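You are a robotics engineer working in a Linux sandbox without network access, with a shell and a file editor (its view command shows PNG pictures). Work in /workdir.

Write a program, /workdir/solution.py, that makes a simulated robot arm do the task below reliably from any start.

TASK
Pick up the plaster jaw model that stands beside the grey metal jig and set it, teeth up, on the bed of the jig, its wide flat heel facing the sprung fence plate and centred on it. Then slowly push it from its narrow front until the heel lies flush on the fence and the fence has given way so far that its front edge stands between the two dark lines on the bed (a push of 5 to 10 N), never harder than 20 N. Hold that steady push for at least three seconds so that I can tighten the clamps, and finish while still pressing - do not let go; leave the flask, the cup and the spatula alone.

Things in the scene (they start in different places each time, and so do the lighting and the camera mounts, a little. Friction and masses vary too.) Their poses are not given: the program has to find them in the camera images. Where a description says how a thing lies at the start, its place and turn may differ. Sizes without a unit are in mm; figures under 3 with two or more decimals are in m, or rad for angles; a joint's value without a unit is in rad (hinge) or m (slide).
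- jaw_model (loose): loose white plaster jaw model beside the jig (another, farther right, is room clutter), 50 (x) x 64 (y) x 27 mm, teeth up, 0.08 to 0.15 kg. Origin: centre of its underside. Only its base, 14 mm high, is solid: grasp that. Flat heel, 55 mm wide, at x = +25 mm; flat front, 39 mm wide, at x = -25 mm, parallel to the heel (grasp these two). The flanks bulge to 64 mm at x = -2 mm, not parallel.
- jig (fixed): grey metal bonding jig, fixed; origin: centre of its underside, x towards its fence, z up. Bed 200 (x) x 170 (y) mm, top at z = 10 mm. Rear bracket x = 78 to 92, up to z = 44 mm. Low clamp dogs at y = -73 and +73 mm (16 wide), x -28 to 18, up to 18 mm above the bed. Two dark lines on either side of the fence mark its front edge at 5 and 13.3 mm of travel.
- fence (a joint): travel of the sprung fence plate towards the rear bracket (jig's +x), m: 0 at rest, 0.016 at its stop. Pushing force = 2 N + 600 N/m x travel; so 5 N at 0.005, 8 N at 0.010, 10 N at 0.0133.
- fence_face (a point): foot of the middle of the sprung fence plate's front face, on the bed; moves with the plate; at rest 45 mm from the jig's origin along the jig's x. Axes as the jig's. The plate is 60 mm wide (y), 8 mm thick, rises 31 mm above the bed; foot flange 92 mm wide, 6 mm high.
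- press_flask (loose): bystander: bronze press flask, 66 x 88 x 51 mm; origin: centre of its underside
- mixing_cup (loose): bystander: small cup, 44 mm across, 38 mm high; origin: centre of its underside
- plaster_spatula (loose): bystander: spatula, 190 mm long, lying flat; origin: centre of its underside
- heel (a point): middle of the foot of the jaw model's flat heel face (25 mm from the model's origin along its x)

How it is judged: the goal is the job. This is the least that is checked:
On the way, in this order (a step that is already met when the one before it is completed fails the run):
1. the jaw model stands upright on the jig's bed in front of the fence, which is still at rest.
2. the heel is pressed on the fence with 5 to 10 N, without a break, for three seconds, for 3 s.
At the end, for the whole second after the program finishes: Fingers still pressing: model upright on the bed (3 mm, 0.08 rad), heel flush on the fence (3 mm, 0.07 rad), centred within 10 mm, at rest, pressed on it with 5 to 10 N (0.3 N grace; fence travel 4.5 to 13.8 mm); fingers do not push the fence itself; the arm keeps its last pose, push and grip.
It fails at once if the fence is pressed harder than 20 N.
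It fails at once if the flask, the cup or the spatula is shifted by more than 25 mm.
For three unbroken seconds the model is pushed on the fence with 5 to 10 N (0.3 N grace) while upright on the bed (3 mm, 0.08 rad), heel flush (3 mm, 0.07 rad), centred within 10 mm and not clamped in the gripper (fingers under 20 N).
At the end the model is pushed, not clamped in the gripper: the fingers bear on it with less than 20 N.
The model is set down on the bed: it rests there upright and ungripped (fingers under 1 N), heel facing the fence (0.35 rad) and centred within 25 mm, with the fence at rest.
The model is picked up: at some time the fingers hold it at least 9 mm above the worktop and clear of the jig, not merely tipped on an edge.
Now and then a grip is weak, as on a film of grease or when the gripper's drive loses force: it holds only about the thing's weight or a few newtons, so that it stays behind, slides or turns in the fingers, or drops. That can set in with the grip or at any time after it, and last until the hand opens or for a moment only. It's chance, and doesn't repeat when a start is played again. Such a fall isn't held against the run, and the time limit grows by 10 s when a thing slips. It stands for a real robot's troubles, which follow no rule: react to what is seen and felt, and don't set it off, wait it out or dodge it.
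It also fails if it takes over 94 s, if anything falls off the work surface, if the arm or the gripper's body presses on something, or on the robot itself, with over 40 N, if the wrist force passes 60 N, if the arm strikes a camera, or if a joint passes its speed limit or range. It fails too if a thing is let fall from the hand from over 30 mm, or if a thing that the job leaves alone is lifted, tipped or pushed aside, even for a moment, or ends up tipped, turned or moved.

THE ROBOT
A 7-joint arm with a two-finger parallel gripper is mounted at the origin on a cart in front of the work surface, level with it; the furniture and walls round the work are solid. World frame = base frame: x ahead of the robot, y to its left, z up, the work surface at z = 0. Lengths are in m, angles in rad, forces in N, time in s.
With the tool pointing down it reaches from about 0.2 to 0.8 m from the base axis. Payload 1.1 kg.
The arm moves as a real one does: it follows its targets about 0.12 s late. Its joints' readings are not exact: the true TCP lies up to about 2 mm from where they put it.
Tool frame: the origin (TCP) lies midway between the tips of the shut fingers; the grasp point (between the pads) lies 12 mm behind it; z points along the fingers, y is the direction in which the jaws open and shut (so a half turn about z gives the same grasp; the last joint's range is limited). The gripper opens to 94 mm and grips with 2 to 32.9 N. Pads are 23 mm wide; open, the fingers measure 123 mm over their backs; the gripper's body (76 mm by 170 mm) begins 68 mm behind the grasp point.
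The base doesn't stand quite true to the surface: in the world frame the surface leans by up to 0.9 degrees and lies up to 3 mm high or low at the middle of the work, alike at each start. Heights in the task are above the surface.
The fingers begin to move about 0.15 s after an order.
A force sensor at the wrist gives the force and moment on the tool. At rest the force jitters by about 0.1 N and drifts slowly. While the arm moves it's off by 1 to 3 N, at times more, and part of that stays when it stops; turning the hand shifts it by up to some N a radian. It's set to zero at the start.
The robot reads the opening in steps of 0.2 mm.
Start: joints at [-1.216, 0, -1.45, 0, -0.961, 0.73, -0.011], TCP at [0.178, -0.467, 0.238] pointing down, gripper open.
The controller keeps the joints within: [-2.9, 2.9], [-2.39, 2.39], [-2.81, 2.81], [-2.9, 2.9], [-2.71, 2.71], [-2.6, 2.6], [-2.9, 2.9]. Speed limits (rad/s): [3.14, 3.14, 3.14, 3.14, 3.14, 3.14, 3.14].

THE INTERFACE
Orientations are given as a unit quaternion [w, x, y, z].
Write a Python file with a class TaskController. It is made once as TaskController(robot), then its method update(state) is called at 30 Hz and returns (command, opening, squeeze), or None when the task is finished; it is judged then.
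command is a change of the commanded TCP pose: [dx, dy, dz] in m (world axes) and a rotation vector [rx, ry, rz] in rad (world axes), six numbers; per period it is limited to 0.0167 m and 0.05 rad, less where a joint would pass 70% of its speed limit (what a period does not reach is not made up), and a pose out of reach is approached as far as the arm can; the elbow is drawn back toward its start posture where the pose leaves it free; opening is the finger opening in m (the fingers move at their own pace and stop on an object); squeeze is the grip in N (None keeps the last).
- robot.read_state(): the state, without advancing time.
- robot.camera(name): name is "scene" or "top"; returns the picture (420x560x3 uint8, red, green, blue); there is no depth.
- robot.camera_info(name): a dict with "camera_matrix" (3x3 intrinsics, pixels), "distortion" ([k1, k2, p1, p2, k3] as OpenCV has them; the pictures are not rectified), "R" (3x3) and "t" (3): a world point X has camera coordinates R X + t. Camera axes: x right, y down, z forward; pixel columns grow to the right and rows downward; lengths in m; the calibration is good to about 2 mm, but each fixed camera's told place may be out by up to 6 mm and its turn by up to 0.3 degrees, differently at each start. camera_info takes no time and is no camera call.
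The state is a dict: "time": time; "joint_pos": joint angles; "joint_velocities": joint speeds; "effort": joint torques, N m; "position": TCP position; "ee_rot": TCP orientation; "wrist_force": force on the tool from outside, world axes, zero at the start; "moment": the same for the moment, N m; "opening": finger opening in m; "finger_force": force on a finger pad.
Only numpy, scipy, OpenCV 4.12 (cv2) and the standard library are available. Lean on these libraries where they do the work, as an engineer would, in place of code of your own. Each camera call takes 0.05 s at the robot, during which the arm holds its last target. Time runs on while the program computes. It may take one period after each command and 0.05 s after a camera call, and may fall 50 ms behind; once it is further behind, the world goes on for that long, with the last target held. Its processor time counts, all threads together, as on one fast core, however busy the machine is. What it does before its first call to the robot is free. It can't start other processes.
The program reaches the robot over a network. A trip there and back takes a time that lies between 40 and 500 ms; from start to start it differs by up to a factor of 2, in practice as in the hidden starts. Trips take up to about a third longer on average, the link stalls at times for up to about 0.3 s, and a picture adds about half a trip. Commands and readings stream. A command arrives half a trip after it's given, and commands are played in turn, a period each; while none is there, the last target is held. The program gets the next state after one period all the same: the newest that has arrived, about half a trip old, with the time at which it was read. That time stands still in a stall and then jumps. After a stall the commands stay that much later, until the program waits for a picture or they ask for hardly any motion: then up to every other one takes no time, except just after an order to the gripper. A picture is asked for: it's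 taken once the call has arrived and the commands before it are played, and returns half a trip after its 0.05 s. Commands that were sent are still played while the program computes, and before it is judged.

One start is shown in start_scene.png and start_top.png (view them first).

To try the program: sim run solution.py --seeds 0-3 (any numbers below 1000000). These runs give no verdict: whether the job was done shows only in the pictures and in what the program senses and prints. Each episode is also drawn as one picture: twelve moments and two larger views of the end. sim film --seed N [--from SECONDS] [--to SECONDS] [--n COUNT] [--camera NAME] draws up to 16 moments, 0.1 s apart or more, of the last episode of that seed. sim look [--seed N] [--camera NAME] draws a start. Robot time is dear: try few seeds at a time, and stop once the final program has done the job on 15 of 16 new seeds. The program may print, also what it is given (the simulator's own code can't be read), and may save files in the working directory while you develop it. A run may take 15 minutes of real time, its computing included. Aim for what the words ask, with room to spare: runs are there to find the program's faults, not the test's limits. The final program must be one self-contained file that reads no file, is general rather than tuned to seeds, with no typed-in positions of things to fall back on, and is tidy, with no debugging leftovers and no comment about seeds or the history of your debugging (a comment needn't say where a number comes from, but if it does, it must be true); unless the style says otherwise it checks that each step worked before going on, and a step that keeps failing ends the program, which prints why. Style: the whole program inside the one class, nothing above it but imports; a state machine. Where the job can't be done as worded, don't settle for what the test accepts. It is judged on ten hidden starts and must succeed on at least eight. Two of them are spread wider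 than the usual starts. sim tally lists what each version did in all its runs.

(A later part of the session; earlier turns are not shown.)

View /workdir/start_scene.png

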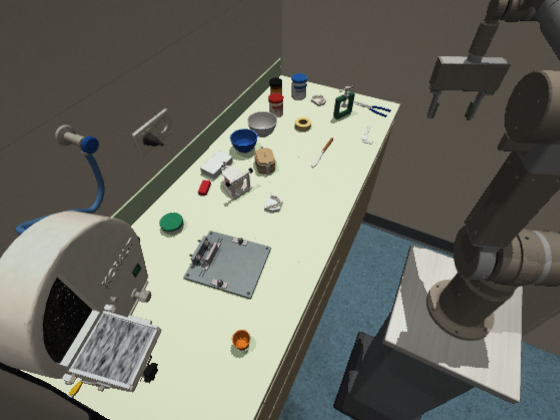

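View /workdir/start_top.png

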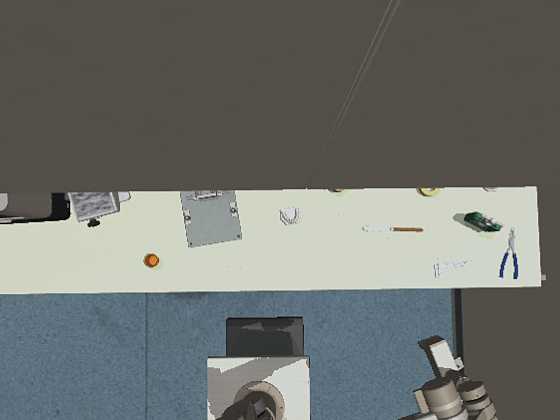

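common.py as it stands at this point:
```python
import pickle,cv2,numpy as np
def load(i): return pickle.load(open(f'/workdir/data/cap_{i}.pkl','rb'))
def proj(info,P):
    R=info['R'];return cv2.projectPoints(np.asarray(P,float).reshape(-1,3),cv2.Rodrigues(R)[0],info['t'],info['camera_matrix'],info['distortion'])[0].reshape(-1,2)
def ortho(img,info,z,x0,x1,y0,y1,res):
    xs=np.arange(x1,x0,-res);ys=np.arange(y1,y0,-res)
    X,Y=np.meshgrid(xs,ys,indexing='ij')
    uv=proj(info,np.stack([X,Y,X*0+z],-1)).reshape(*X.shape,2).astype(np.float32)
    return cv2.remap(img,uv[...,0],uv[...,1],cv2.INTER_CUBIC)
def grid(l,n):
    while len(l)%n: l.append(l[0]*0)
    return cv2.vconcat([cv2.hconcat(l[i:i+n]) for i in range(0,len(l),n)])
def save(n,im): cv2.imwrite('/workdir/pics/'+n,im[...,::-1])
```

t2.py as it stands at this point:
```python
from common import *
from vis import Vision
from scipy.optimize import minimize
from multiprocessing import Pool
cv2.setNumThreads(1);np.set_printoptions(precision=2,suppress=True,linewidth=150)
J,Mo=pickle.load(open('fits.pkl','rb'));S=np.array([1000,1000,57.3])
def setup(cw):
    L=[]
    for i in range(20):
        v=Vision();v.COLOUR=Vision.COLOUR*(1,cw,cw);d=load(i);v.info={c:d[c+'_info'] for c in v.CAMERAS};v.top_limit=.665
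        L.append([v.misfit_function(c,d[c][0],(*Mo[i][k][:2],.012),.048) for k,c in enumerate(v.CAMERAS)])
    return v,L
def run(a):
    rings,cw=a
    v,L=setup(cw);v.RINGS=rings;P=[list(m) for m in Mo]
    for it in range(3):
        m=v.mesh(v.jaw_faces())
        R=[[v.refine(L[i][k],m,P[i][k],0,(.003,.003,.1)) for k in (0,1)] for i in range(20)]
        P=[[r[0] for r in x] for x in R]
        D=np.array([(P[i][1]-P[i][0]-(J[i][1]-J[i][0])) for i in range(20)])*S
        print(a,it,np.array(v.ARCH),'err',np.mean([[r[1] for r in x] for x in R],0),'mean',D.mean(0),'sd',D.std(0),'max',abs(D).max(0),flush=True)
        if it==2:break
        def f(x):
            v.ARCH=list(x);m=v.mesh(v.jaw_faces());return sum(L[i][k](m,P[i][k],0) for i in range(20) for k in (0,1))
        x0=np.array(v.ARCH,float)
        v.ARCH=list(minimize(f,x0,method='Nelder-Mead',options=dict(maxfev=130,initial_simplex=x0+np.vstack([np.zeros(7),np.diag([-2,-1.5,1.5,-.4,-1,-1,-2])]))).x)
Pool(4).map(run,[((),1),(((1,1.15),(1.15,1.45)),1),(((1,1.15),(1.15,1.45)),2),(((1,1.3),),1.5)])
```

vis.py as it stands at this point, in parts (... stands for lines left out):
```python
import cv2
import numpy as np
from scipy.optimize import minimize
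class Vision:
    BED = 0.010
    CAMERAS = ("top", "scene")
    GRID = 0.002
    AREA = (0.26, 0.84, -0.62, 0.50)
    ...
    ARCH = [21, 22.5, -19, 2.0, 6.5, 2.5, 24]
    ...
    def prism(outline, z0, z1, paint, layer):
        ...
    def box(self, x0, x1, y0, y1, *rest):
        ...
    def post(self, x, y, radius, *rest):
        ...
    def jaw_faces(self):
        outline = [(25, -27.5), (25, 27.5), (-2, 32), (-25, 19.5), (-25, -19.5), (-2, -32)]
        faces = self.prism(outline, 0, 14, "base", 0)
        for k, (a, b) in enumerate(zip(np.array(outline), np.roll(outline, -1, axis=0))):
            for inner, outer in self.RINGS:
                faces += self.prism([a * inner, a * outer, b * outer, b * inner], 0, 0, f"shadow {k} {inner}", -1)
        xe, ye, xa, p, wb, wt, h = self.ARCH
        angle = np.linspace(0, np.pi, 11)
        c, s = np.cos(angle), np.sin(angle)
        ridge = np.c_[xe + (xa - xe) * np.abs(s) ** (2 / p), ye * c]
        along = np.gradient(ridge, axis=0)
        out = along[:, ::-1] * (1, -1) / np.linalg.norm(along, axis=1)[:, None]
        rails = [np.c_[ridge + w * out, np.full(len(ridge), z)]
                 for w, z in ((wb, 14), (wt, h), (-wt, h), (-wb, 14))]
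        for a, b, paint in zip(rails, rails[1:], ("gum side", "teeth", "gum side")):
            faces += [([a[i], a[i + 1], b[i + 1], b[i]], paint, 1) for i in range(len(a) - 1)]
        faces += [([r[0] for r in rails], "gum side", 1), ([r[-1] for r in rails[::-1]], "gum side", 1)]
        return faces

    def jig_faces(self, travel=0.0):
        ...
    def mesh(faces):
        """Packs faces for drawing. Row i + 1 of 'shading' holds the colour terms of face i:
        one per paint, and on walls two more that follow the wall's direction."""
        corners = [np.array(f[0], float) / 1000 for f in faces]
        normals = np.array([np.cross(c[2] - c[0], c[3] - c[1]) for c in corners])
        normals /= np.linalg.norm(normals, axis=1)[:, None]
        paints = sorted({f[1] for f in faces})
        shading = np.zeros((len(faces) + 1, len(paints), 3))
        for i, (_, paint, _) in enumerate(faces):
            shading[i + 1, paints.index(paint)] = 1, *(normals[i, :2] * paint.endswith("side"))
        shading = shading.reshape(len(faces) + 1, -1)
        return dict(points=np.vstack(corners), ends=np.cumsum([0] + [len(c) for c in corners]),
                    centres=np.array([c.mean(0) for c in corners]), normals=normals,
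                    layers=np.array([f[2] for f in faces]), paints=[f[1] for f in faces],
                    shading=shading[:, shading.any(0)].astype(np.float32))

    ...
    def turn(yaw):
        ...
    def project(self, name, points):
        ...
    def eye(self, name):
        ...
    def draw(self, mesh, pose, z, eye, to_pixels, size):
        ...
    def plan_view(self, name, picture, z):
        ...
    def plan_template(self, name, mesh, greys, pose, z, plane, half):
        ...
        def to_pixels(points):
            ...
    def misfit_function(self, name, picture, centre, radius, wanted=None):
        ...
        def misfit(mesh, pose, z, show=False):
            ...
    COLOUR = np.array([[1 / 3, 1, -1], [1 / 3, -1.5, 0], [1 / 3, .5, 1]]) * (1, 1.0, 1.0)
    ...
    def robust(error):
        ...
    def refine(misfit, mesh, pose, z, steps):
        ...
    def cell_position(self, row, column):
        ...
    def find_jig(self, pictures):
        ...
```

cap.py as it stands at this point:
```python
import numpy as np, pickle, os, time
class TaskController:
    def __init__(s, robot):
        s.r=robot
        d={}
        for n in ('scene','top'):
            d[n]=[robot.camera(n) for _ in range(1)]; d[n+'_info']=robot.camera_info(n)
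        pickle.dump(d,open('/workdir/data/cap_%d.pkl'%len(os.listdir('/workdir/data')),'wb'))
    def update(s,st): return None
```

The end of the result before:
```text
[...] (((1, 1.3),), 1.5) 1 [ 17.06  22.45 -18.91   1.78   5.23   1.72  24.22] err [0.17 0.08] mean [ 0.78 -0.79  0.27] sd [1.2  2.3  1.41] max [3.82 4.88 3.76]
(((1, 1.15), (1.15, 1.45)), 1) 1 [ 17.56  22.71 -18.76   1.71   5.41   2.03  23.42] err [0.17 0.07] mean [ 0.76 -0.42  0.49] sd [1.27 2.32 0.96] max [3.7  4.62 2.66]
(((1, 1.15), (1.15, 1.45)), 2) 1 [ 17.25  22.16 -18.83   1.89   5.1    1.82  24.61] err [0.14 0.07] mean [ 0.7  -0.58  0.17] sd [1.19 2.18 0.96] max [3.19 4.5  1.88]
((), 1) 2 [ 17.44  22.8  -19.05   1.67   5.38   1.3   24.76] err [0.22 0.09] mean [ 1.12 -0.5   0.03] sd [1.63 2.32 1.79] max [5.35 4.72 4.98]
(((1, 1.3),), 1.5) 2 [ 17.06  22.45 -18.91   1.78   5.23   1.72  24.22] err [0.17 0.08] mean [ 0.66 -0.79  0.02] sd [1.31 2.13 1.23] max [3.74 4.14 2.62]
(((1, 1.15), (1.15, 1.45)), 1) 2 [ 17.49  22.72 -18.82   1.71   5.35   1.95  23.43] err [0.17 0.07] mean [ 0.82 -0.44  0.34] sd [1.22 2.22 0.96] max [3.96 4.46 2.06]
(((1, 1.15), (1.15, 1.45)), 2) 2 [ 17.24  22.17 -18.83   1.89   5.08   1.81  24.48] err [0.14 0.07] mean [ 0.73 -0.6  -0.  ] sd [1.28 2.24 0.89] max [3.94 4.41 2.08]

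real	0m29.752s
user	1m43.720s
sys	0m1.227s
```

```bash
cd /workdir; cat > solution.py <<'E'
import cv2
import numpy as np
from scipy.optimize import minimize
from scipy.spatial.transform import Rotation


class TaskController:
    """Sets the jaw model on the jig and presses it on the sprung fence.

    A state machine. Each state is a generator that yields one command per period and
    returns the next state:

        survey -> locate -> grasp -> carry -> set_down -> locate -> approach -> push -> hold

    'locate' decides from the pictures whether the model has to be (re)placed or can be
    pushed; whatever goes wrong on the way leads back to it through 'withdraw'.
    A pose on the bench is (x, y, yaw). Shapes for the vision are in mm, all else in SI units.
    """

    class Abort(Exception):
        """The job can't be finished."""

    PERIOD = 1 / 30
    CAMERAS = ("scene", "top")
    AREA = (0.26, 0.84, -0.62, 0.50)   # part of the bench that is searched: x from, to, y from, to
    GRID = 0.002                       # cell size of the plan views
    REACH = 0.80
    COLOUR = np.array([[1 / 3, 2, -2], [1 / 3, -3, 0], [1 / 3, 1, 2]])   # RGB to grey and two hue terms

    BED = 0.010                        # top of the jig's bed
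    FENCE = 0.045                      # fence at rest, along the jig's x
    HALF_LENGTH = 0.025                # model's origin to its heel and to its front
    TRAVEL = 0.0092                    # fence travel midway between the lines (7.5 N)

    SPOT = -0.020                      # where the model is set down, along the jig's x
    LANE = -0.070                      # where it crosses onto the bed, ahead of the clamp dogs
    HOVER = 0.075                      # height at which the empty hand passes over things
    LIFT = 0.026                       # the model is carried low, so that a fall is short
    TIP_GAP = 0.003                    # fingertips above the surface when gripping or pushing
    FINGER = 0.010                     # TCP to where the back of a shut finger meets the model
    SQUEEZE = 25.0
    ATTEMPTS = 5

    def __init__(self, robot):
        cv2.setNumThreads(1)
        self.jaw_mesh = self.mesh(self.jaw_faces())
        self.jig_mesh = self.mesh(self.jig_faces())
        self.robot = robot
        self.info = {name: robot.camera_info(name) for name in self.CAMERAS}
        self.state = robot.read_state()
        self.start = self.state
        self.position = np.array(self.state["position"], float)    # commanded TCP pose
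        self.rotation = self.measured_rotation()
        jaw_axis = self.rotation.apply((0, 1, 0))
        self.yaw = self.start_yaw = np.arctan2(jaw_axis[1], jaw_axis[0])
        self.opening = self.state["opening"]
        self.failures = {}
        self.surface = 0.0             # height of the worktop, as last felt
        self.bed_height = None
        self.released_at = None
        self.correction = np.zeros(2)  # from the cameras' coordinates to the arm's
        self.aim = 0.0                 # sideways correction of the set-down spot
        self.model = None
        self.running = self.survey()

    def update(self, state):
        self.state = state
        while self.running is not None:
            try:
                return next(self.running), self.opening, self.SQUEEZE
            except StopIteration as finished:
                self.running = finished.value() if finished.value else None
            except self.Abort as reason:
                print(f"Stopped: {reason}")
                self.running = None
        return None

    def failed(self, step, reason):
        self.failures[step] = self.failures.get(step, 0) + 1
        if self.failures[step] >= self.ATTEMPTS:
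            raise self.Abort(f"'{step}' failed {self.ATTEMPTS} times, last because {reason}")
        print(f"{self.state['time']:.1f} s, {step}: {reason}; trying again")

    # ------------------------------------------------------------------ states

    def survey(self):
        yield from self.wait(0.03)
        if self.find_jig(self.take_pictures()):
            return self.locate
        self.failed("survey", "the jig was not found")
        return self.survey

    def locate(self):
        yield from self.wait(0.03)
        self.model = self.find_model(self.take_pictures())
        if self.model is None:
            self.failed("locate", "the jaw model was not found")
            yield from self.move(self.start["position"], self.start_yaw)
            return self.locate
        x, y, turn = self.in_jig(self.model)
        print('model', self.model, x, y, turn, self.state['time'])
        if self.released_at is None:
            return self.grasp
        shift = self.released_at - self.model[:2]
        self.released_at = None
        if np.linalg.norm(shift) < 0.02 and abs(turn) < 0.12:
            axis = self.direction(self.jig[2])
            self.correction = axis * (shift @ axis)    # the fingers centred the model on the TCP
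            print('corr', shift@axis, shift@self.direction(self.jig[2]+np.pi/2))
            if abs(y) < 0.005:
                return self.approach
        self.failed("set down", f"the model stands {1000 * y:.0f} mm off centre, turned {turn:.2f} rad")
        return self.grasp

    def grasp(self):
        spot = self.model[:2] + self.correction
        self.grip_yaw, self.jig_yaw = self.choose_grip()
        self.opening = 0.074 if "reach down" not in self.failures else 0.090
        ground = self.surface + self.ground_under(self.model)
        yield from self.move((*spot, self.HOVER), self.grip_yaw)
        yield from self.move((*spot, ground + 0.024), speed=0.12)
        yield from self.settle()
        touched = yield from self.feel_down(ground - 0.012)
        print('touched', touched, self.state['time'])
        if touched is None or touched > ground + 0.009:
            self.failed("reach down", "the fingers did not get down to the surface beside the model")
            return self.withdraw
        self.grip_floor = touched
        yield from self.move((*spot, touched + self.TIP_GAP), speed=0.03)
        yield from self.settle()
        yield from self.work_fingers(0.0)
        if not self.holding():
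            self.failed("grasp", f"the fingers closed to {1000 * self.state['opening']:.0f} mm")
            return self.withdraw
        return self.carry

    def carry(self):
        x, y, _ = self.in_jig(self.model)
        route = [(self.SPOT, 0.0)]
        if abs(y) > 0.03:
            route.insert(0, (self.LANE, np.sign(y) * 0.015))
            if x > self.LANE:
                route.insert(0, (self.LANE, np.sign(y) * min(abs(y), 0.135)))
        height = self.surface + self.TIP_GAP + self.LIFT
        legs = [((*self.position[:2], height), self.yaw, 0.06)]
        legs += [((*self.from_jig(*point), height), self.jig_yaw, 0.15) for point in route]
        for target, yaw, speed in legs:
            if not (yield from self.move(target, yaw, speed, self.holding)):
                self.failed("carry", "the model slipped from the fingers")
                return self.withdraw
        yield from self.settle()
        return self.set_down

    def set_down(self):
        touched = yield from self.feel_down(self.surface + self.BED - 0.012)
        print('set', touched, self.state['time'])
        if touched is None or not self.holding():
            self.failed("carry", "the model was not felt to meet the bed")
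            return self.withdraw
        self.bed_height = touched - self.TIP_GAP
        yield from self.move((*self.position[:2], touched), speed=0.02)
        yield from self.settle()
        self.released_at = np.array(self.state["position"][:2])
        return self.withdraw

    def withdraw(self):
        """Lets go, and takes the hand out of the cameras' view."""
        yield from self.settle()
        yield from self.work_fingers(0.068)
        yield from self.move((*self.position[:2], self.HOVER + 0.02), speed=0.15)
        yield from self.move((0.28, -0.12, 0.16))
        yield from self.settle()
        return self.locate

    def approach(self):
        x, y, _ = self.in_jig(self.model)
        self.lane = y
        self.touch_x = x - self.HALF_LENGTH - self.FINGER
        spot = self.from_jig(self.touch_x - 0.012, y)
        self.opening = 0.0
        yield from self.move((*spot, self.HOVER), self.jig_yaw)
        yield from self.move((*spot, self.bed_height + 0.02), speed=0.12)
        yield from self.settle()
        touched = yield from self.feel_down(self.bed_height - 0.01)
        print('bed', touched, self.state['time'])
        yield from self.move((*spot, touched + self.TIP_GAP), speed=0.03)
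        yield from self.settle()
        return self.push

    def push(self):
        contact = self.FENCE - 2 * self.HALF_LENGTH - self.FINGER
        z = self.position[2]
        self.robot.camera('scene')
        yield from self.move((*self.from_jig(contact - 0.008, self.lane), z), speed=0.015)
        yield from self.wait(1)
        self.robot.camera('scene')
        base = self.state['wrist_force']
        yield from self.move((*self.from_jig(contact + self.TRAVEL, self.lane), z), speed=0.006, check=lambda: np.linalg.norm(self.state['wrist_force']-base)<12)
        return self.hold

    def hold(self):
        yield from self.wait(1)
        self.take_pictures()
        yield from self.wait(3)
        return None

    # ------------------------------------------------------------------ motion

    def measured_rotation(self):
        return Rotation.from_quat(self.state["ee_rot"], scalar_first=True)

    def holding(self):
        return abs(self.state["opening"] - 2 * self.HALF_LENGTH) < 0.004

    def command(self, position, yaw):
        """The step that takes the commanded pose to 'position', fingers down, opening along 'yaw'."""
        rotation = Rotation.from_euler("xz", (np.pi, yaw + np.pi / 2))
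        step = np.r_[position - self.position, (rotation * self.rotation.inv()).as_rotvec()]
        self.position, self.rotation, self.yaw = np.array(position), rotation, yaw
        return step

    def wait(self, seconds):
        for _ in range(round(seconds / self.PERIOD)):
            yield np.zeros(6)

    def move(self, target, yaw=None, speed=0.3, check=None):
        """Smooth straight move with the given peak speed; False if 'check' stopped it."""
        start, start_yaw = self.position, self.yaw
        way, turn = np.array(target) - start, 0.0 if yaw is None else yaw - start_yaw
        length = np.linalg.norm(way)
        seconds = max(np.pi / 2 * length / speed, np.pi / 2 * abs(turn) / 1.0, np.sqrt(5 * length))
        steps = max(int(np.ceil(seconds / self.PERIOD)), 1)
        for k in range(1, steps + 1):
            if check and not check():
                return False
            share = (1 - np.cos(np.pi * k / steps)) / 2
            yield self.command(start + share * way, start_yaw + share * turn)
        return True

    def settle(self):
        """Waits until the readings show the arm at rest at its target."""
        begun = self.state["time"]
        while self.state["time"] < begun + 1.5:
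            yield np.zeros(6)
            still = np.abs(self.state["joint_velocities"]).max() < 0.02
            if self.state["time"] > begun + 0.25 and still and np.linalg.norm(self.position - self.state["position"]) < 0.002:
                return
        print('unsettled', self.position - self.state["position"])

    def work_fingers(self, opening):
        """Orders an opening and waits until the fingers have stopped."""
        self.opening = opening
        begun = moved = self.state["time"]
        last = self.state["opening"]
        while self.state["time"] < max(begun + 0.8, moved + 0.25) and self.state["time"] < begun + 3:
            yield np.zeros(6)
            if abs(self.state["opening"] - last) > 0.0003:
                last, moved = self.state["opening"], self.state["time"]

    def feel_down(self, lowest):
        """Sinks until something pushes back; returns the height there, or None."""
        free = self.state["wrist_force"][2]
        while self.state["wrist_force"][2] - free < 5.0:
            if self.position[2] < lowest:
                return None
            lead = self.state["position"][2] - self.position[2]
            yield self.command(self.position - (0, 0, 0.010 * self.PERIOD * (lead < 0.003)), self.yaw)
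        return self.state["position"][2]

    def choose_grip(self):
        """Hand yaws at the model and at the jig; of the half-turn twins, those that twist the wrist least."""
        def twist(yaw, spot):
            swing = np.arctan2(spot[1], spot[0]) - np.arctan2(self.start["position"][1], self.start["position"][0])
            return abs(yaw - self.start_yaw - swing)

        turn = self.in_jig(self.model)[2]
        pairs = [(self.jig[2] + half_turn + turn, self.jig[2] + half_turn) for half_turn in (0, np.pi)]
        return min(pairs, key=lambda p: max(twist(p[0], self.model), twist(p[1], self.jig)) + 0.2 * abs(p[0] - self.yaw))

    # ------------------------------------------------------------------ frames

    @staticmethod
    def direction(yaw):
        return np.array([np.cos(yaw), np.sin(yaw)])

    @staticmethod
    def turn(yaw):
        c, s = np.cos(yaw), np.sin(yaw)
        return np.array([[c, -s, 0], [s, c, 0], [0, 0, 1]])

    def in_jig(self, pose):
        x, y, yaw = (pose - self.jig) @ self.turn(self.jig[2])
        return x, y, (yaw + np.pi) % (2 * np.pi) - np.pi

    def from_jig(self, x, y):
        """Where the arm has to go for a point of the jig."""
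        return self.jig[:2] + self.turn(self.jig[2])[:2, :2] @ (x, y) + self.correction

    def ground_under(self, pose):
        x, y, _ = self.in_jig(pose)
        return self.BED if abs(x) < 0.1 and abs(y) < 0.085 else 0.0

    # ------------------------------------------------------------------ finding things

    def take_pictures(self):
        return {name: self.robot.camera(name) for name in self.CAMERAS}

    def find_jig(self, pictures):
        """Sets the jig's pose as each camera sees it, and their mean."""
        bright = np.percentile(self.plan_view("top", pictures["top"], 0), 70, axis=1)
        last_row = np.flatnonzero(bright > 0.8 * bright.max())[-1]
        self.top_limit = self.cell_position(last_row, 0)[0] - 0.008    # the wall cabinet hides the rest

        half = 72
        greys = {"ground": 1, "bed": 0.62, "dog": 0.8, "fence": 0.8, "bracket": 0.6, "other": 0.3}
        view = self.plan_view("scene", pictures["scene"], self.BED)
        view = cv2.pyrDown(cv2.copyMakeBorder(view, *[half] * 4, cv2.BORDER_REPLICATE))
        matches = []
        for yaw in np.radians(np.arange(-90, 91, 4)):
            template = cv2.pyrDown(self.plan_template("scene", self.jig_mesh, greys, yaw, self.BED, half))
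            _, score, _, (column, row) = cv2.minMaxLoc(cv2.matchTemplate(view, template, cv2.TM_CCOEFF_NORMED))
            matches.append((score, *self.cell_position(2 * row, 2 * column), yaw))
        pose = np.array(max(matches)[1:])

        self.jig_seen, errors = {}, {}
        for name in self.CAMERAS:
            misfit = self.misfit_function(name, pictures[name], self.circle(pose, 0.14, self.BED))
            pose, errors[name] = self.refine(misfit, self.jig_mesh, pose, 0, (0.005, 0.005, 0.03))
            self.jig_seen[name] = pose
        apart = self.jig_seen["top"] - self.jig_seen["scene"]
        if errors["top"] > 0.5 or np.linalg.norm(apart[:2]) > 0.03 or abs(apart[2]) > 0.04:
            self.jig_seen["top"] = self.jig_seen["scene"]
        self.jig = np.mean(list(self.jig_seen.values()), axis=0)
        self.bias = {name: self.jig_seen[name] - self.jig for name in self.CAMERAS}
        return errors["scene"] < 0.25

    def find_model(self, pictures):
        """The model's pose, or None. Each camera's view is referred to the jig, which cancels its mounting error."""
        fits = [self.fit_model(pictures, guess) for guess in self.model_guesses(pictures)]
        error, pose = min(fits, key=lambda fit: fit[0])
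        self.dbg = [round(f[0], 2) for f in fits]
        return pose if error < 0.33 else None

    def model_guesses(self, pictures):
        """The few poses within reach at which the plan views look most like the model."""
        half, plane = 21, 0.018
        yaws = np.radians(np.arange(-180, 180, 15))
        scores = {}
        for name in self.CAMERAS:
            view = self.plan_view(name, pictures[name], plane, self.bias[name])
            view = cv2.copyMakeBorder(view, *[half] * 4, cv2.BORDER_REPLICATE)
            mean = cv2.blur(view, (2 * half + 1,) * 2)
            spread = np.sqrt(np.maximum(cv2.blur(view ** 2, (2 * half + 1,) * 2) - mean ** 2, 0))[half:-half, half:-half]
            maps = []
            for yaw in yaws:
                both = []
                for ground in (1.0, 0.68):    # on the worktop, on the bed
                    greys = {"ground": ground, "base": 1, "base side": 0.55, "teeth": 0.9, "gum side": 0.7, "other": ground}
                    template = self.plan_template(name, self.jaw_mesh, greys, yaw, plane, half)
                    both.append(cv2.matchTemplate(view, template, cv2.TM_CCOEFF_NORMED))
                maps.append(cv2.dilate(np.maximum(*both), np.ones((3, 3))) * (spread > 2))
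            scores[name] = np.array(maps)
        x, y = self.cell_position(*np.indices(spread.shape))
        score = np.where(x < self.top_limit - 0.025, (scores["top"] + scores["scene"]) / 2, 0.85 * scores["scene"])
        score *= np.hypot(x, y) < self.REACH
        guesses = []
        for _ in range(4):
            k, row, column = np.unravel_index(score.argmax(), score.shape)
            guesses.append(np.array([x[row, column], y[row, column], yaws[k]]))
            alike = np.cos(yaws - yaws[k]) > 0.8
            score[alike[:, None, None] & (np.hypot(x - x[row, column], y - y[row, column]) < 0.03)] = 0
        return guesses

    def fit_model(self, pictures, guess):
        z = self.ground_under(guess)
        poses, errors = [], []
        for name in self.CAMERAS if guess[0] < self.top_limit - 0.025 else ("scene",):
            pose = guess + self.bias[name]
            misfit = self.misfit_function(name, pictures[name], self.circle(pose, 0.048, z + 0.012))
            pose, error = self.refine(misfit, self.jaw_mesh, pose, z, (0.004, 0.004, 0.15))
            poses.append(pose - self.bias[name])
            errors.append(error)
        return np.mean(errors), np.mean(poses, axis=0)

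    # ------------------------------------------------------------------ image tools

    def project(self, name, points):
        info = self.info[name]
        return cv2.projectPoints(np.array(points, float), cv2.Rodrigues(info["R"])[0], info["t"],
                                 info["camera_matrix"], info["distortion"])[0][:, 0]

    def eye(self, name):
        return -self.info[name]["R"].T @ self.info[name]["t"]

    def circle(self, centre, radius, z):
        return [(*(centre[:2] + radius * self.direction(a)), z) for a in np.arange(16) * np.pi / 8]

    def cell_position(self, row, column):
        return np.array([self.AREA[0] + row * self.GRID, self.AREA[2] + column * self.GRID])

    def plan_view(self, name, picture, z, shift=(0, 0)):
        """The picture in grey, rectified to the plane at height z; rows follow x, columns y."""
        x0, x1, y0, y1 = self.AREA
        size = round((y1 - y0) / self.GRID), round((x1 - x0) / self.GRID)
        info = self.info[name]
        plane = np.array([[0, self.GRID, x0 + shift[0]], [self.GRID, 0, y0 + shift[1]], [0, 0, z]])
        to_camera = info["R"] @ plane + np.outer(info["t"], (0, 0, 1))
        maps = cv2.initUndistortRectifyMap(info["camera_matrix"], info["distortion"], np.linalg.inv(to_camera),
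                                           np.eye(3), size, cv2.CV_32FC1)
        grey = cv2.remap(picture.astype(np.float32).mean(2), *maps, cv2.INTER_LINEAR)
        return cv2.GaussianBlur(grey, (0, 0), 1.0)

    def plan_template(self, name, mesh, greys, yaw, plane, half):
        """The plan view of a mesh in the middle of the area, given rough grey values for its paints."""
        eye, middle = self.eye(name), np.reshape(self.AREA, (2, 2)).mean(1)

        def to_pixels(points):
            hit = eye + (points - eye) * ((plane - eye[2]) / (points[:, 2:] - eye[2]))
            return 2 * ((hit[:, :2] - middle)[:, ::-1] / self.GRID + half) + 0.5

        labels = self.draw(mesh, (*middle, yaw), 0, eye, to_pixels, (4 * half + 2,) * 2)
        table = np.float32([greys["ground"]] + [greys.get(paint, greys["other"]) for paint in mesh["paints"]])
        template = cv2.resize(table[labels], None, fx=0.5, fy=0.5, interpolation=cv2.INTER_AREA)
        return cv2.GaussianBlur(template, (0, 0), 1.2)

    def draw(self, mesh, pose, z, eye, to_pixels, size):
        """Picture of the face numbers (0: background) of a mesh that stands at 'pose' and height z."""
        rotation, origin = self.turn(pose[2]), np.array([pose[0], pose[1], z])
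        pixels = np.round(16 * to_pixels(mesh["points"] @ rotation.T + origin)).astype(np.int32)
        sight = (eye - origin) @ rotation - mesh["centres"]
        facing = (sight * mesh["normals"]).sum(1) > 0
        labels = np.zeros(size, np.uint8)
        for i in np.lexsort((-np.linalg.norm(sight, axis=1), mesh["layers"])):
            if facing[i]:
                cv2.fillConvexPoly(labels, pixels[mesh["ends"][i]:mesh["ends"][i + 1]], int(i) + 1, shift=4)
        return labels

    def misfit_function(self, name, picture, region):
        """Returns f(mesh, pose, z): the share of the picture's contrast in 'region' (a convex polygon in
        space) that the drawn mesh leaves unexplained. Its colours are fitted, so lighting doesn't matter."""
        outline = self.project(name, region)
        low = np.maximum(outline.min(0).astype(int), 0)
        high = np.minimum(outline.max(0).astype(int) + 2, picture.shape[1::-1])
        width, height = np.maximum(high - low, 1)
        mask = cv2.fillConvexPoly(np.zeros((height, width), np.uint8), np.int32(np.round(outline - low)), 1) > 0
        if name == "top":
            (u0, v0), (u1, v1) = self.project(name, [(self.top_limit, -1, 0), (self.top_limit, 1, 0)]) - low
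            mask &= np.arange(height)[:, None] > v0 + (np.arange(width) - u0) * (v1 - v0) / (u1 - u0)
        if mask.sum() < 30 or (high <= low).any():
            return lambda mesh, pose, z: 1.0
        seen = cv2.GaussianBlur(picture.astype(np.float32), (0, 0), 0.6)[low[1]:high[1], low[0]:high[0]][mask]
        seen = (seen - seen.mean(0)) @ self.COLOUR
        eye, fine = self.eye(name), 4

        def cost(error):
            return np.sum(np.sqrt(100 + np.sum(error ** 2, axis=1)) - 10) + 1

        def misfit(mesh, pose, z):
            labels = self.draw(mesh, pose, z, eye, lambda p: (self.project(name, p) - low + 0.5) * fine - 0.5,
                               (height * fine, width * fine))
            terms = cv2.resize(mesh["shading"][labels], (width, height), interpolation=cv2.INTER_AREA)
            terms = cv2.GaussianBlur(terms, (0, 0), 0.8)[mask].astype(float)
            terms -= terms.mean(0)
            colours = np.linalg.solve(terms.T @ terms + 0.05 * np.eye(terms.shape[1]), terms.T @ seen)
            return cost(seen - terms @ colours) / cost(seen)

        return misfit

    @staticmethod
    def refine(misfit, mesh, pose, z, steps):
        options = dict(initial_simplex=np.eye(4, 3) - 0.25, xatol=0.06, fatol=1, maxfev=90)
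        best = minimize(lambda d: misfit(mesh, pose + d * steps, z), np.zeros(3), method="Nelder-Mead", options=options)
        return pose + best.x * steps, best.fun

    # ------------------------------------------------------------------ shapes

    @staticmethod
    def prism(outline, z0, z1, paint, layer):
        """Faces (corners, paint, drawing layer) over an anticlockwise outline."""
        faces = [([(x, y, z1) for x, y in outline], paint, layer)]
        if z1 > z0:
            for a, b in zip(outline, np.roll(outline, -1, axis=0)):
                faces.append(([(*a, z0), (*b, z0), (*b, z1), (*a, z1)], paint + " side", layer))
        return faces

    def box(self, x0, x1, y0, y1, *rest):
        return self.prism([(x0, y0), (x1, y0), (x1, y1), (x0, y1)], *rest)

    def post(self, x, y, radius, *rest):
        return self.prism([(x, y) + radius * self.direction(a) for a in np.arange(8) * np.pi / 4], *rest)

    def jaw_faces(self):
        """The base, the arch of teeth, and patches on the ground that take up the shadow."""
        outline = np.array([(25, -27.5), (25, 27.5), (-2, 32), (-25, 19.5), (-25, -19.5), (-2, -32)])
        faces = self.prism(outline, 0, 14, "base", 1)
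        for k, (a, b) in enumerate(zip(outline, np.roll(outline, -1, axis=0))):
            for inner, outer in ((1, 1.15), (1.15, 1.45)):
                faces += self.prism([a * inner, a * outer, b * outer, b * inner], 0, 0, f"shadow {k} {inner}", 0)
        angle = np.linspace(0, np.pi, 11)
        ridge = np.c_[17.3 - 36.1 * np.abs(np.sin(angle)) ** 1.08, 22.3 * np.cos(angle)]
        along = np.gradient(ridge, axis=0)
        outward = along[:, ::-1] * (1, -1) / np.linalg.norm(along, axis=1)[:, None]
        rails = [np.c_[ridge + offset * outward, np.full(len(ridge), z)]
                 for offset, z in ((5.2, 14), (1.8, 24.5), (-1.8, 24.5), (-5.2, 14))]
        for a, b, paint in zip(rails, rails[1:], ("gum side", "teeth", "gum side")):
            faces += [([a[i], a[i + 1], b[i + 1], b[i]], paint, 2) for i in range(len(ridge) - 1)]
        faces += [([rail[0] for rail in rails], "gum side", 2), ([rail[-1] for rail in rails[::-1]], "gum side", 2)]
        return faces

    def jig_faces(self, travel=0.0):
        front = 1000 * (self.FENCE + travel)
        faces = self.box(-100, 100, -85, 85, 0, 10, "bed", 0)
        for side in (-1, 1):
            for x in (-90, 90):
                faces += self.post(x, 75 * side, 4, 11, 11, "screw", 1)
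            for x in (50, 58.3):
                faces += self.box(x - 0.7, x + 0.7, 58.5 * side - 10.5, 58.5 * side + 10.5, 10, 10, "line", 1)
            faces += self.box(-28, 18, 73 * side - 8, 73 * side + 8, 10, 15, "dog", 1)
            faces += self.post(-9, 73 * side, 6.5, 15, 26, "knob", 2)
            faces += self.box(front + 8, 78, 26 * side - 4, 26 * side + 4, 28, 28, "spring", 3)
        faces += self.box(78, 92, -42, 42, 10, 44, "bracket", 2)
        faces += self.box(front, front + 8, -46, 46, 10, 16, "fence", 4)
        faces += self.box(front, front + 8, -30, 30, 16, 41, "fence", 5)
        return faces

    @staticmethod
    def mesh(faces):
        """Packs faces for drawing. Row i + 1 of 'shading' holds the colour terms of face i:
        one for its paint, and on walls two more that follow the wall's direction."""
        corners = [np.array(face[0], float) / 1000 for face in faces]
        normals = np.cross([c[2] - c[0] for c in corners], [c[3] - c[1] for c in corners])
        normals /= np.linalg.norm(normals, axis=1)[:, None]
        paints = [face[1] for face in faces]
        palette = sorted(set(paints))
        shading = np.zeros((len(faces) + 1, len(palette), 3), np.float32)
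        for i, paint in enumerate(paints):
            shading[i + 1, palette.index(paint)] = 1, *(normals[i, :2] * paint.endswith("side"))
        shading = shading.reshape(len(faces) + 1, -1)
        return dict(points=np.vstack(corners), ends=np.cumsum([0] + [len(c) for c in corners]),
                    centres=np.array([c.mean(0) for c in corners]), normals=normals, paints=paints,
                    layers=np.array([face[2] for face in faces]), shading=shading[:, shading.any(0)])
E
cat > t3.py <<'E'
from common import *
from solution import TaskController as T
import time
np.set_printoptions(precision=1,suppress=True,linewidth=150);S=np.array([1000,1000,57.3])
class R:
    def __init__(s,d): s.d=d
    def camera_info(s,n): return s.d[n+'_info']
    def camera(s,n): return s.d[n][0]
    def read_state(s): return dict(position=np.array([.178,-.467,.238]),ee_rot=np.array([0,.567,.8236,0]),opening=.094,time=0)
if __name__=='__main__':
  J,Mo=pickle.load(open('fits.pkl','rb'))
  for i in range(20):
    c=T(R(load(i)));p=c.take_pictures();t=time.process_time();ok=c.find_jig(p);t1=time.process_time();m=c.find_model(p);t2=time.process_time()
    print(i,ok,'%.2f %.2f'%(t1-t,t2-t1),(c.jig-np.mean(J[i],0))*S,(m-np.mean(Mo[i],0))*S,c.dbg,round(c.top_limit,3))
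E
export OMP_NUM_THREADS=1 OPENBLAS_NUM_THREADS=1; python3 t3.py | sed 's/np.float64//g'
cat > mkdev.sh <<'E'
#!/bin/bash
sed 's/^class TaskController:/class Base:/' solution.py > dev.py
cat >> dev.py <<'F'


import pickle, os
class Spy:
    def __init__(s, r): s.r=r; s.pics=[]; s.t=0
    def __getattr__(s, n): return getattr(s.r, n)
    def camera(s, n):
        p=s.r.camera(n); s.pics.append((s.t,n,p)); return p
class TaskController(Base):
    def __init__(s, robot):
        s.log=[]; super().__init__(Spy(robot)); s.fn='/workdir/logs/%03d.pkl'%len(os.listdir('/workdir/logs')); print(s.fn); s.nm=None
    def update(s, st):
        s.robot.t=st['time']
        out=super().update(st)
        nm=s.running.__name__ if s.running else 'end'
        s.log.append(dict(st,goal=s.position.copy(),yaw=s.yaw,name=nm))
        if out is None or (nm!=s.nm and st['time']>80):
            pickle.dump(dict(log=s.log,pics=s.robot.pics,info=s.info,attrs={k:v for k,v in vars(s).items() if k in('jig','jig_seen','bias','model','correction','top_limit')}),open(s.fn,'wb'))
        s.nm=nm
        return out
F
E
chmod +x mkdev.sh; mkdir -p logs
```

```text
0 True 1.61 1.59 [-0.1 -0.1 -0. ] [0.3 0.5 0.1] [(0.07), (0.21), (0.25), (0.29)] 0.662
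1 True 1.39 1.97 [-0.3 -0.   0. ] [ 0.5 -0.   0.1] [(0.09), (0.09), (0.25), (0.31)] 0.65
2 True 1.40 1.46 [0.6 0.  0.1] [-0.3 -0.5  3.2] [(0.11), (0.22), (0.13), (0.22)] 0.67
3 True 1.40 1.80 [ 0.1 -0.   0. ] [ 0.1 -0.2  0.6] [(0.07), (0.07), (0.34), (0.34)] 0.654
4 True 1.25 1.78 [ 0.2  0.  -0.1] [-0.   0.2 -0.6] [(0.17), (0.51), (0.19), (0.51)] 0.648
5 True 1.50 1.95 [ 0.1 -0.  -0.1] [-0.5  0.6  0.7] [(0.14), (0.14), (0.28), (0.31)] 0.668
6 True 1.05 1.97 [ 0.   0.  -0.1] [ 0.5  0.3 -0.9] [(0.12), (0.12), (0.25), (0.42)] 0.664
7 True 1.39 2.03 [0.1 0.2 0.1] [-0.4  0.  -0.3] [(0.11), (0.11), (0.3), (0.43)] 0.656
8 True 1.12 1.64 [-0.1  0.  -0. ] [-0.1  0.2  0.3] [(0.16), (0.16), (0.25), (0.24)] 0.67
9 True 1.23 2.05 [-0.3  0.7  0.2] [0.7 0.  0.3] [(0.12), (0.12), (0.26), (0.28)] 0.68
10 True 1.25 1.88 [ 0.2  0.2 -0.1] [-1.2 -0.4 -0.7] [(0.08), (0.29), (0.21), (0.08)] 0.662
11 True 1.50 1.88 [-0.1  0.2  0.1] [ 4.7  4.7 -1.9] [(0.11), (0.17), (0.25), (0.4)] 0.66
12 True 1.51 1.78 [ 0.3 -0.1  0.1] [-0.1 -0.  -1.4] [(0.1), (0.22), (0.37), (0.32)] 0.664
13 True 1.61 1.79 [ 0.1 -0.1 -0.1] [-0.  -0.  -0.3] [(0.07), (0.24), (0.27), (0.46)] 0.66
14 True 1.10 1.86 [ 0.1 -0.  -0.1] [ 319.7  452.4 -138.2] [(0.31), (0.28), (0.3), (0.23)] 0.67
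15 True 1.16 1.97 [-0. -0. -0.] [-0.2 -0.1 -0.3] [(0.15), (0.28), (0.45), (0.53)] 0.67
16 True 1.23 1.82 [-0.  -0.   0.1] [ 0.6 -0.6  0.3] [(0.13), (0.5), (0.42), (0.13)] 0.666
17 True 1.25 1.87 [ 0.1 -0.1  0. ] [0.3 0.3 0.8] [(0.09), (0.09), (0.35), (0.4)] 0.65
18 True 1.46 1.70 [0.3 0.2 0. ] [0.3 0.4 0.5] [(0.08), (0.21), (0.25), (0.19)] 0.676
19 True 1.22 1.85 [-0.   0.  -0.2] [ 0.4 -0.   1.1] [(0.08), (0.21), (0.19), (0.08)] 0.67
```

```bash
cd /workdir; python3 - <<'E'
s=open('solution.py').read()
a=s.index("    def find_model(");b=s.index("    # ------------------------------------------------------------------ image tools")
s=s[:a]+'''    def find_model(self, pictures):
        """The model's pose, or None. Each camera's view is referred to the jig, which cancels its mounting error."""
        tries = []
        for guesses in self.model_guesses(pictures):
            centre = np.median(guesses, axis=0)
            z = self.ground_under(centre)
            views = self.model_views(pictures, centre, 0.052)
            tries += [(np.mean([misfit(self.jaw_mesh, guess + bias, z) for misfit, bias in views]), *guess)
                      for guess in guesses]
        fits = [self.fit_model(pictures, np.array(guess)) for _, *guess in sorted(tries)[:3]]
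        error, pose = min(fits, key=lambda fit: fit[0])
        self.dbg = [round(f[0], 2) for f in fits],[round(min(tries[k:k+24])[0],2) for k in range(0,len(tries),24)]
        return pose if error < 0.3 else None

    def model_guesses(self, pictures):
        """For each of the few places that look most like the model, its best pose at every yaw."""
        half, plane = 21, 0.018
        yaws = np.radians(np.arange(-180, 180, 15))
        views = {name: self.plan_view(name, pictures[name], plane, self.bias[name]) for name in self.CAMERAS}
        cells = np.moveaxis(self.cell_position(*np.indices(views["top"].shape)), 0, -1)
        along, across = np.moveaxis((cells - self.jig[:2]) @ self.turn(self.jig[2])[:2, :2], -1, 0)
        on_jig = (np.abs(along) < 0.115) & (np.abs(across) < 0.1)
        scores = {}
        for name, view in views.items():
            padded = cv2.copyMakeBorder(view, *[half] * 4, cv2.BORDER_REPLICATE)
            textured = cv2.blur(np.abs(view - cv2.GaussianBlur(view, (0, 0), 3)), (half, half)) > 1
            maps = []
            for yaw in yaws:
                matches = []
                for ground in (1.0, 0.68):    # on the worktop, on the bed
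                    greys = {"ground": ground, "base": 1, "base side": 0.55, "teeth": 0.9, "gum side": 0.7, "other": ground}
                    template = self.plan_template(name, self.jaw_mesh, greys, yaw, plane, half)
                    matches.append(cv2.matchTemplate(padded, template, cv2.TM_CCOEFF_NORMED))
                maps.append(np.maximum(matches[0], matches[1] * on_jig) * textured)
            scores[name] = np.array(maps)
        score = np.where(self.top_sees(cells[..., 0]), (scores["top"] + scores["scene"]) / 2, 0.8 * scores["scene"])
        score *= (np.linalg.norm(cells, axis=-1) < self.REACH) & ~(on_jig & (along > 0.03))
        self.score=score
        peaks, places = score.max(0), []
        for _ in range(5):
            distance = np.linalg.norm(cells - cells.reshape(-1, 2)[peaks.argmax()], axis=-1)
            near = distance < 0.012
            places.append(np.c_[cells[near][score[:, near].argmax(1)], yaws])
            peaks[distance < 0.03] = -1
        return places

    def top_sees(self, x):
        return x < self.top_limit - 0.025

    def model_views(self, pictures, centre, radius):
        """Misfit function and offset of each camera that sees a model at 'centre'."""
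        z = self.ground_under(centre) + 0.012
        return [(self.misfit_function(name, pictures[name], self.circle(centre + self.bias[name], radius, z)), self.bias[name])
                for name in self.CAMERAS if name != "top" or self.top_sees(centre[0])]

    def fit_model(self, pictures, guess):
        poses, errors = [], []
        for misfit, bias in self.model_views(pictures, guess, 0.048):
            pose, error = self.refine(misfit, self.jaw_mesh, guess + bias, self.ground_under(guess), (0.004, 0.004, 0.15))
            poses.append(pose - bias)
            errors.append(error)
        return np.mean(errors), np.mean(poses, axis=0)

'''+s[b:]
open('solution.py','w').write(s)
s=open('t3.py').read()
s+="    l.append((np.clip(c.score.max(0)[::-1,::-1],0,1)*255).astype('u1')[...,None].repeat(3,2))\n  save('z.png',grid(l,4))\n"
s=s.replace("  J,Mo=","  l=[];J,Mo=")
open('t3.py','w').write(s)
E
export OMP_NUM_THREADS=1 OPENBLAS_NUM_THREADS=1; python3 t3.py | sed 's/np.float64//g;s/[()]//g'
```

View /workdir/pics/z.png

```text
0 True 1.35 1.65 [-0.1 -0.1 -0. ] [0.4 0.1 0.3] [0.07, 0.07, 0.23], [0.1, 0.41, 0.45, 0.29, 0.46] 0.662
1 True 1.25 1.82 [-0.3 -0.   0. ] [ 0.5 -0.   0.1] [0.09, 0.09, 0.09], [0.18, 0.51, 0.47, 0.54, 0.4] 0.65
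2 True 1.34 1.38 [0.6 0.  0.1] [ 269.1 -224.6  -40.4] [0.12, 0.12, 0.13], [0.21, 0.16, 0.52, 0.49, 0.4] 0.67
3 True 1.32 1.86 [ 0.1 -0.   0. ] [ 0.  -0.2  0.5] [0.07, 0.07, 0.07], [0.14, 0.41, 0.47, 0.4, 0.4] 0.654
4 True 1.03 1.59 [ 0.2  0.  -0.1] [ 0.   0.3 -0.2] [0.17, 0.17, 0.34], [0.28, 0.52, 0.41, 0.47, 0.43] 0.648
5 True 1.34 1.57 [ 0.1 -0.  -0.1] [-0.7  0.6  0.4] [0.14, 0.15, 0.29], [0.26, 0.41, 0.4, 0.73, 0.44] 0.668
6 True 1.03 1.74 [ 0.   0.  -0.1] [ 0.6  0.3 -1. ] [0.12, 0.12, 0.12], [0.25, 0.4, 0.66, 0.44, 0.46] 0.664
7 True 1.46 1.83 [0.1 0.2 0.1] [-0.1  0.3 -0.1] [0.11, 0.11, 0.11], [0.18, 0.53, 0.57, 0.42, 0.39] 0.656
8 True 1.13 1.41 [-0.1  0.  -0. ] [-0.1  0.3  0.2] [0.16, 0.16, 0.32], [0.27, 0.38, 0.38, 0.39, 0.41] 0.67
9 True 1.09 1.56 [-0.3  0.7  0.2] [ 0.9 -0.2  1.3] [0.12, 0.12, 0.12], [0.22, 0.49, 0.41, 0.42, 0.39] 0.68
10 True 1.19 1.43 [ 0.2  0.2 -0.1] [-0.7 -0.3  0.1] [0.08, 0.1, 0.1], [0.12, 0.12, 0.39, 0.49, 0.4] 0.662
11 True 1.28 1.73 [-0.1  0.2  0.1] [ 4.6  4.4 -1.8] [0.12, 0.12, 0.26], [0.3, 0.32, 0.49, 0.5, 0.47] 0.66
12 True 1.30 1.27 [ 0.3 -0.1  0.1] [141.8 -49.4 139.8] [0.06, 0.11, 0.06], [0.15, 0.11, 0.45, 0.37, 0.1] 0.664
13 True 1.47 1.54 [ 0.1 -0.1 -0.1] [ 0.  -0.1 -0.5] [0.07, 0.07, 0.07], [0.11, 0.44, 0.39, 0.46, 0.39] 0.66
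14 True 1.12 1.60 [ 0.1 -0.  -0.1] [-1.2 -0.7  0.6] [0.08, 0.08, 0.08], [0.11, 0.48, 0.55, 0.39, 0.48] 0.67
15 True 1.09 1.19 [-0. -0. -0.] [ 165.6 -141.7  -62.1] [0.13, 0.13, 0.12], [0.26, 0.62, 0.42, 0.39, 0.14] 0.67
16 True 1.10 1.31 [-0.  -0.   0.1] [ 244.7   36.  -108.6] [0.11, 0.12, 0.14], [0.22, 0.56, 0.46, 0.14, 0.38] 0.666
17 True 1.21 1.87 [ 0.1 -0.1  0. ] [0.5 0.3 0.3] [0.09, 0.09, 0.09], [0.17, 0.48, 0.43, 0.53, 0.44] 0.65
18 True 1.38 1.78 [0.3 0.2 0. ] [0.4 0.3 0.1] [0.08, 0.08, 0.08], [0.11, 0.48, 0.4, 0.4, 0.5] 0.676
19 True 1.10 1.81 [-0.   0.  -0.2] [0.5 0.1 0.3] [0.09, 0.08, 0.08], [0.13, 0.35, 0.51, 0.42, 0.39] 0.67
```

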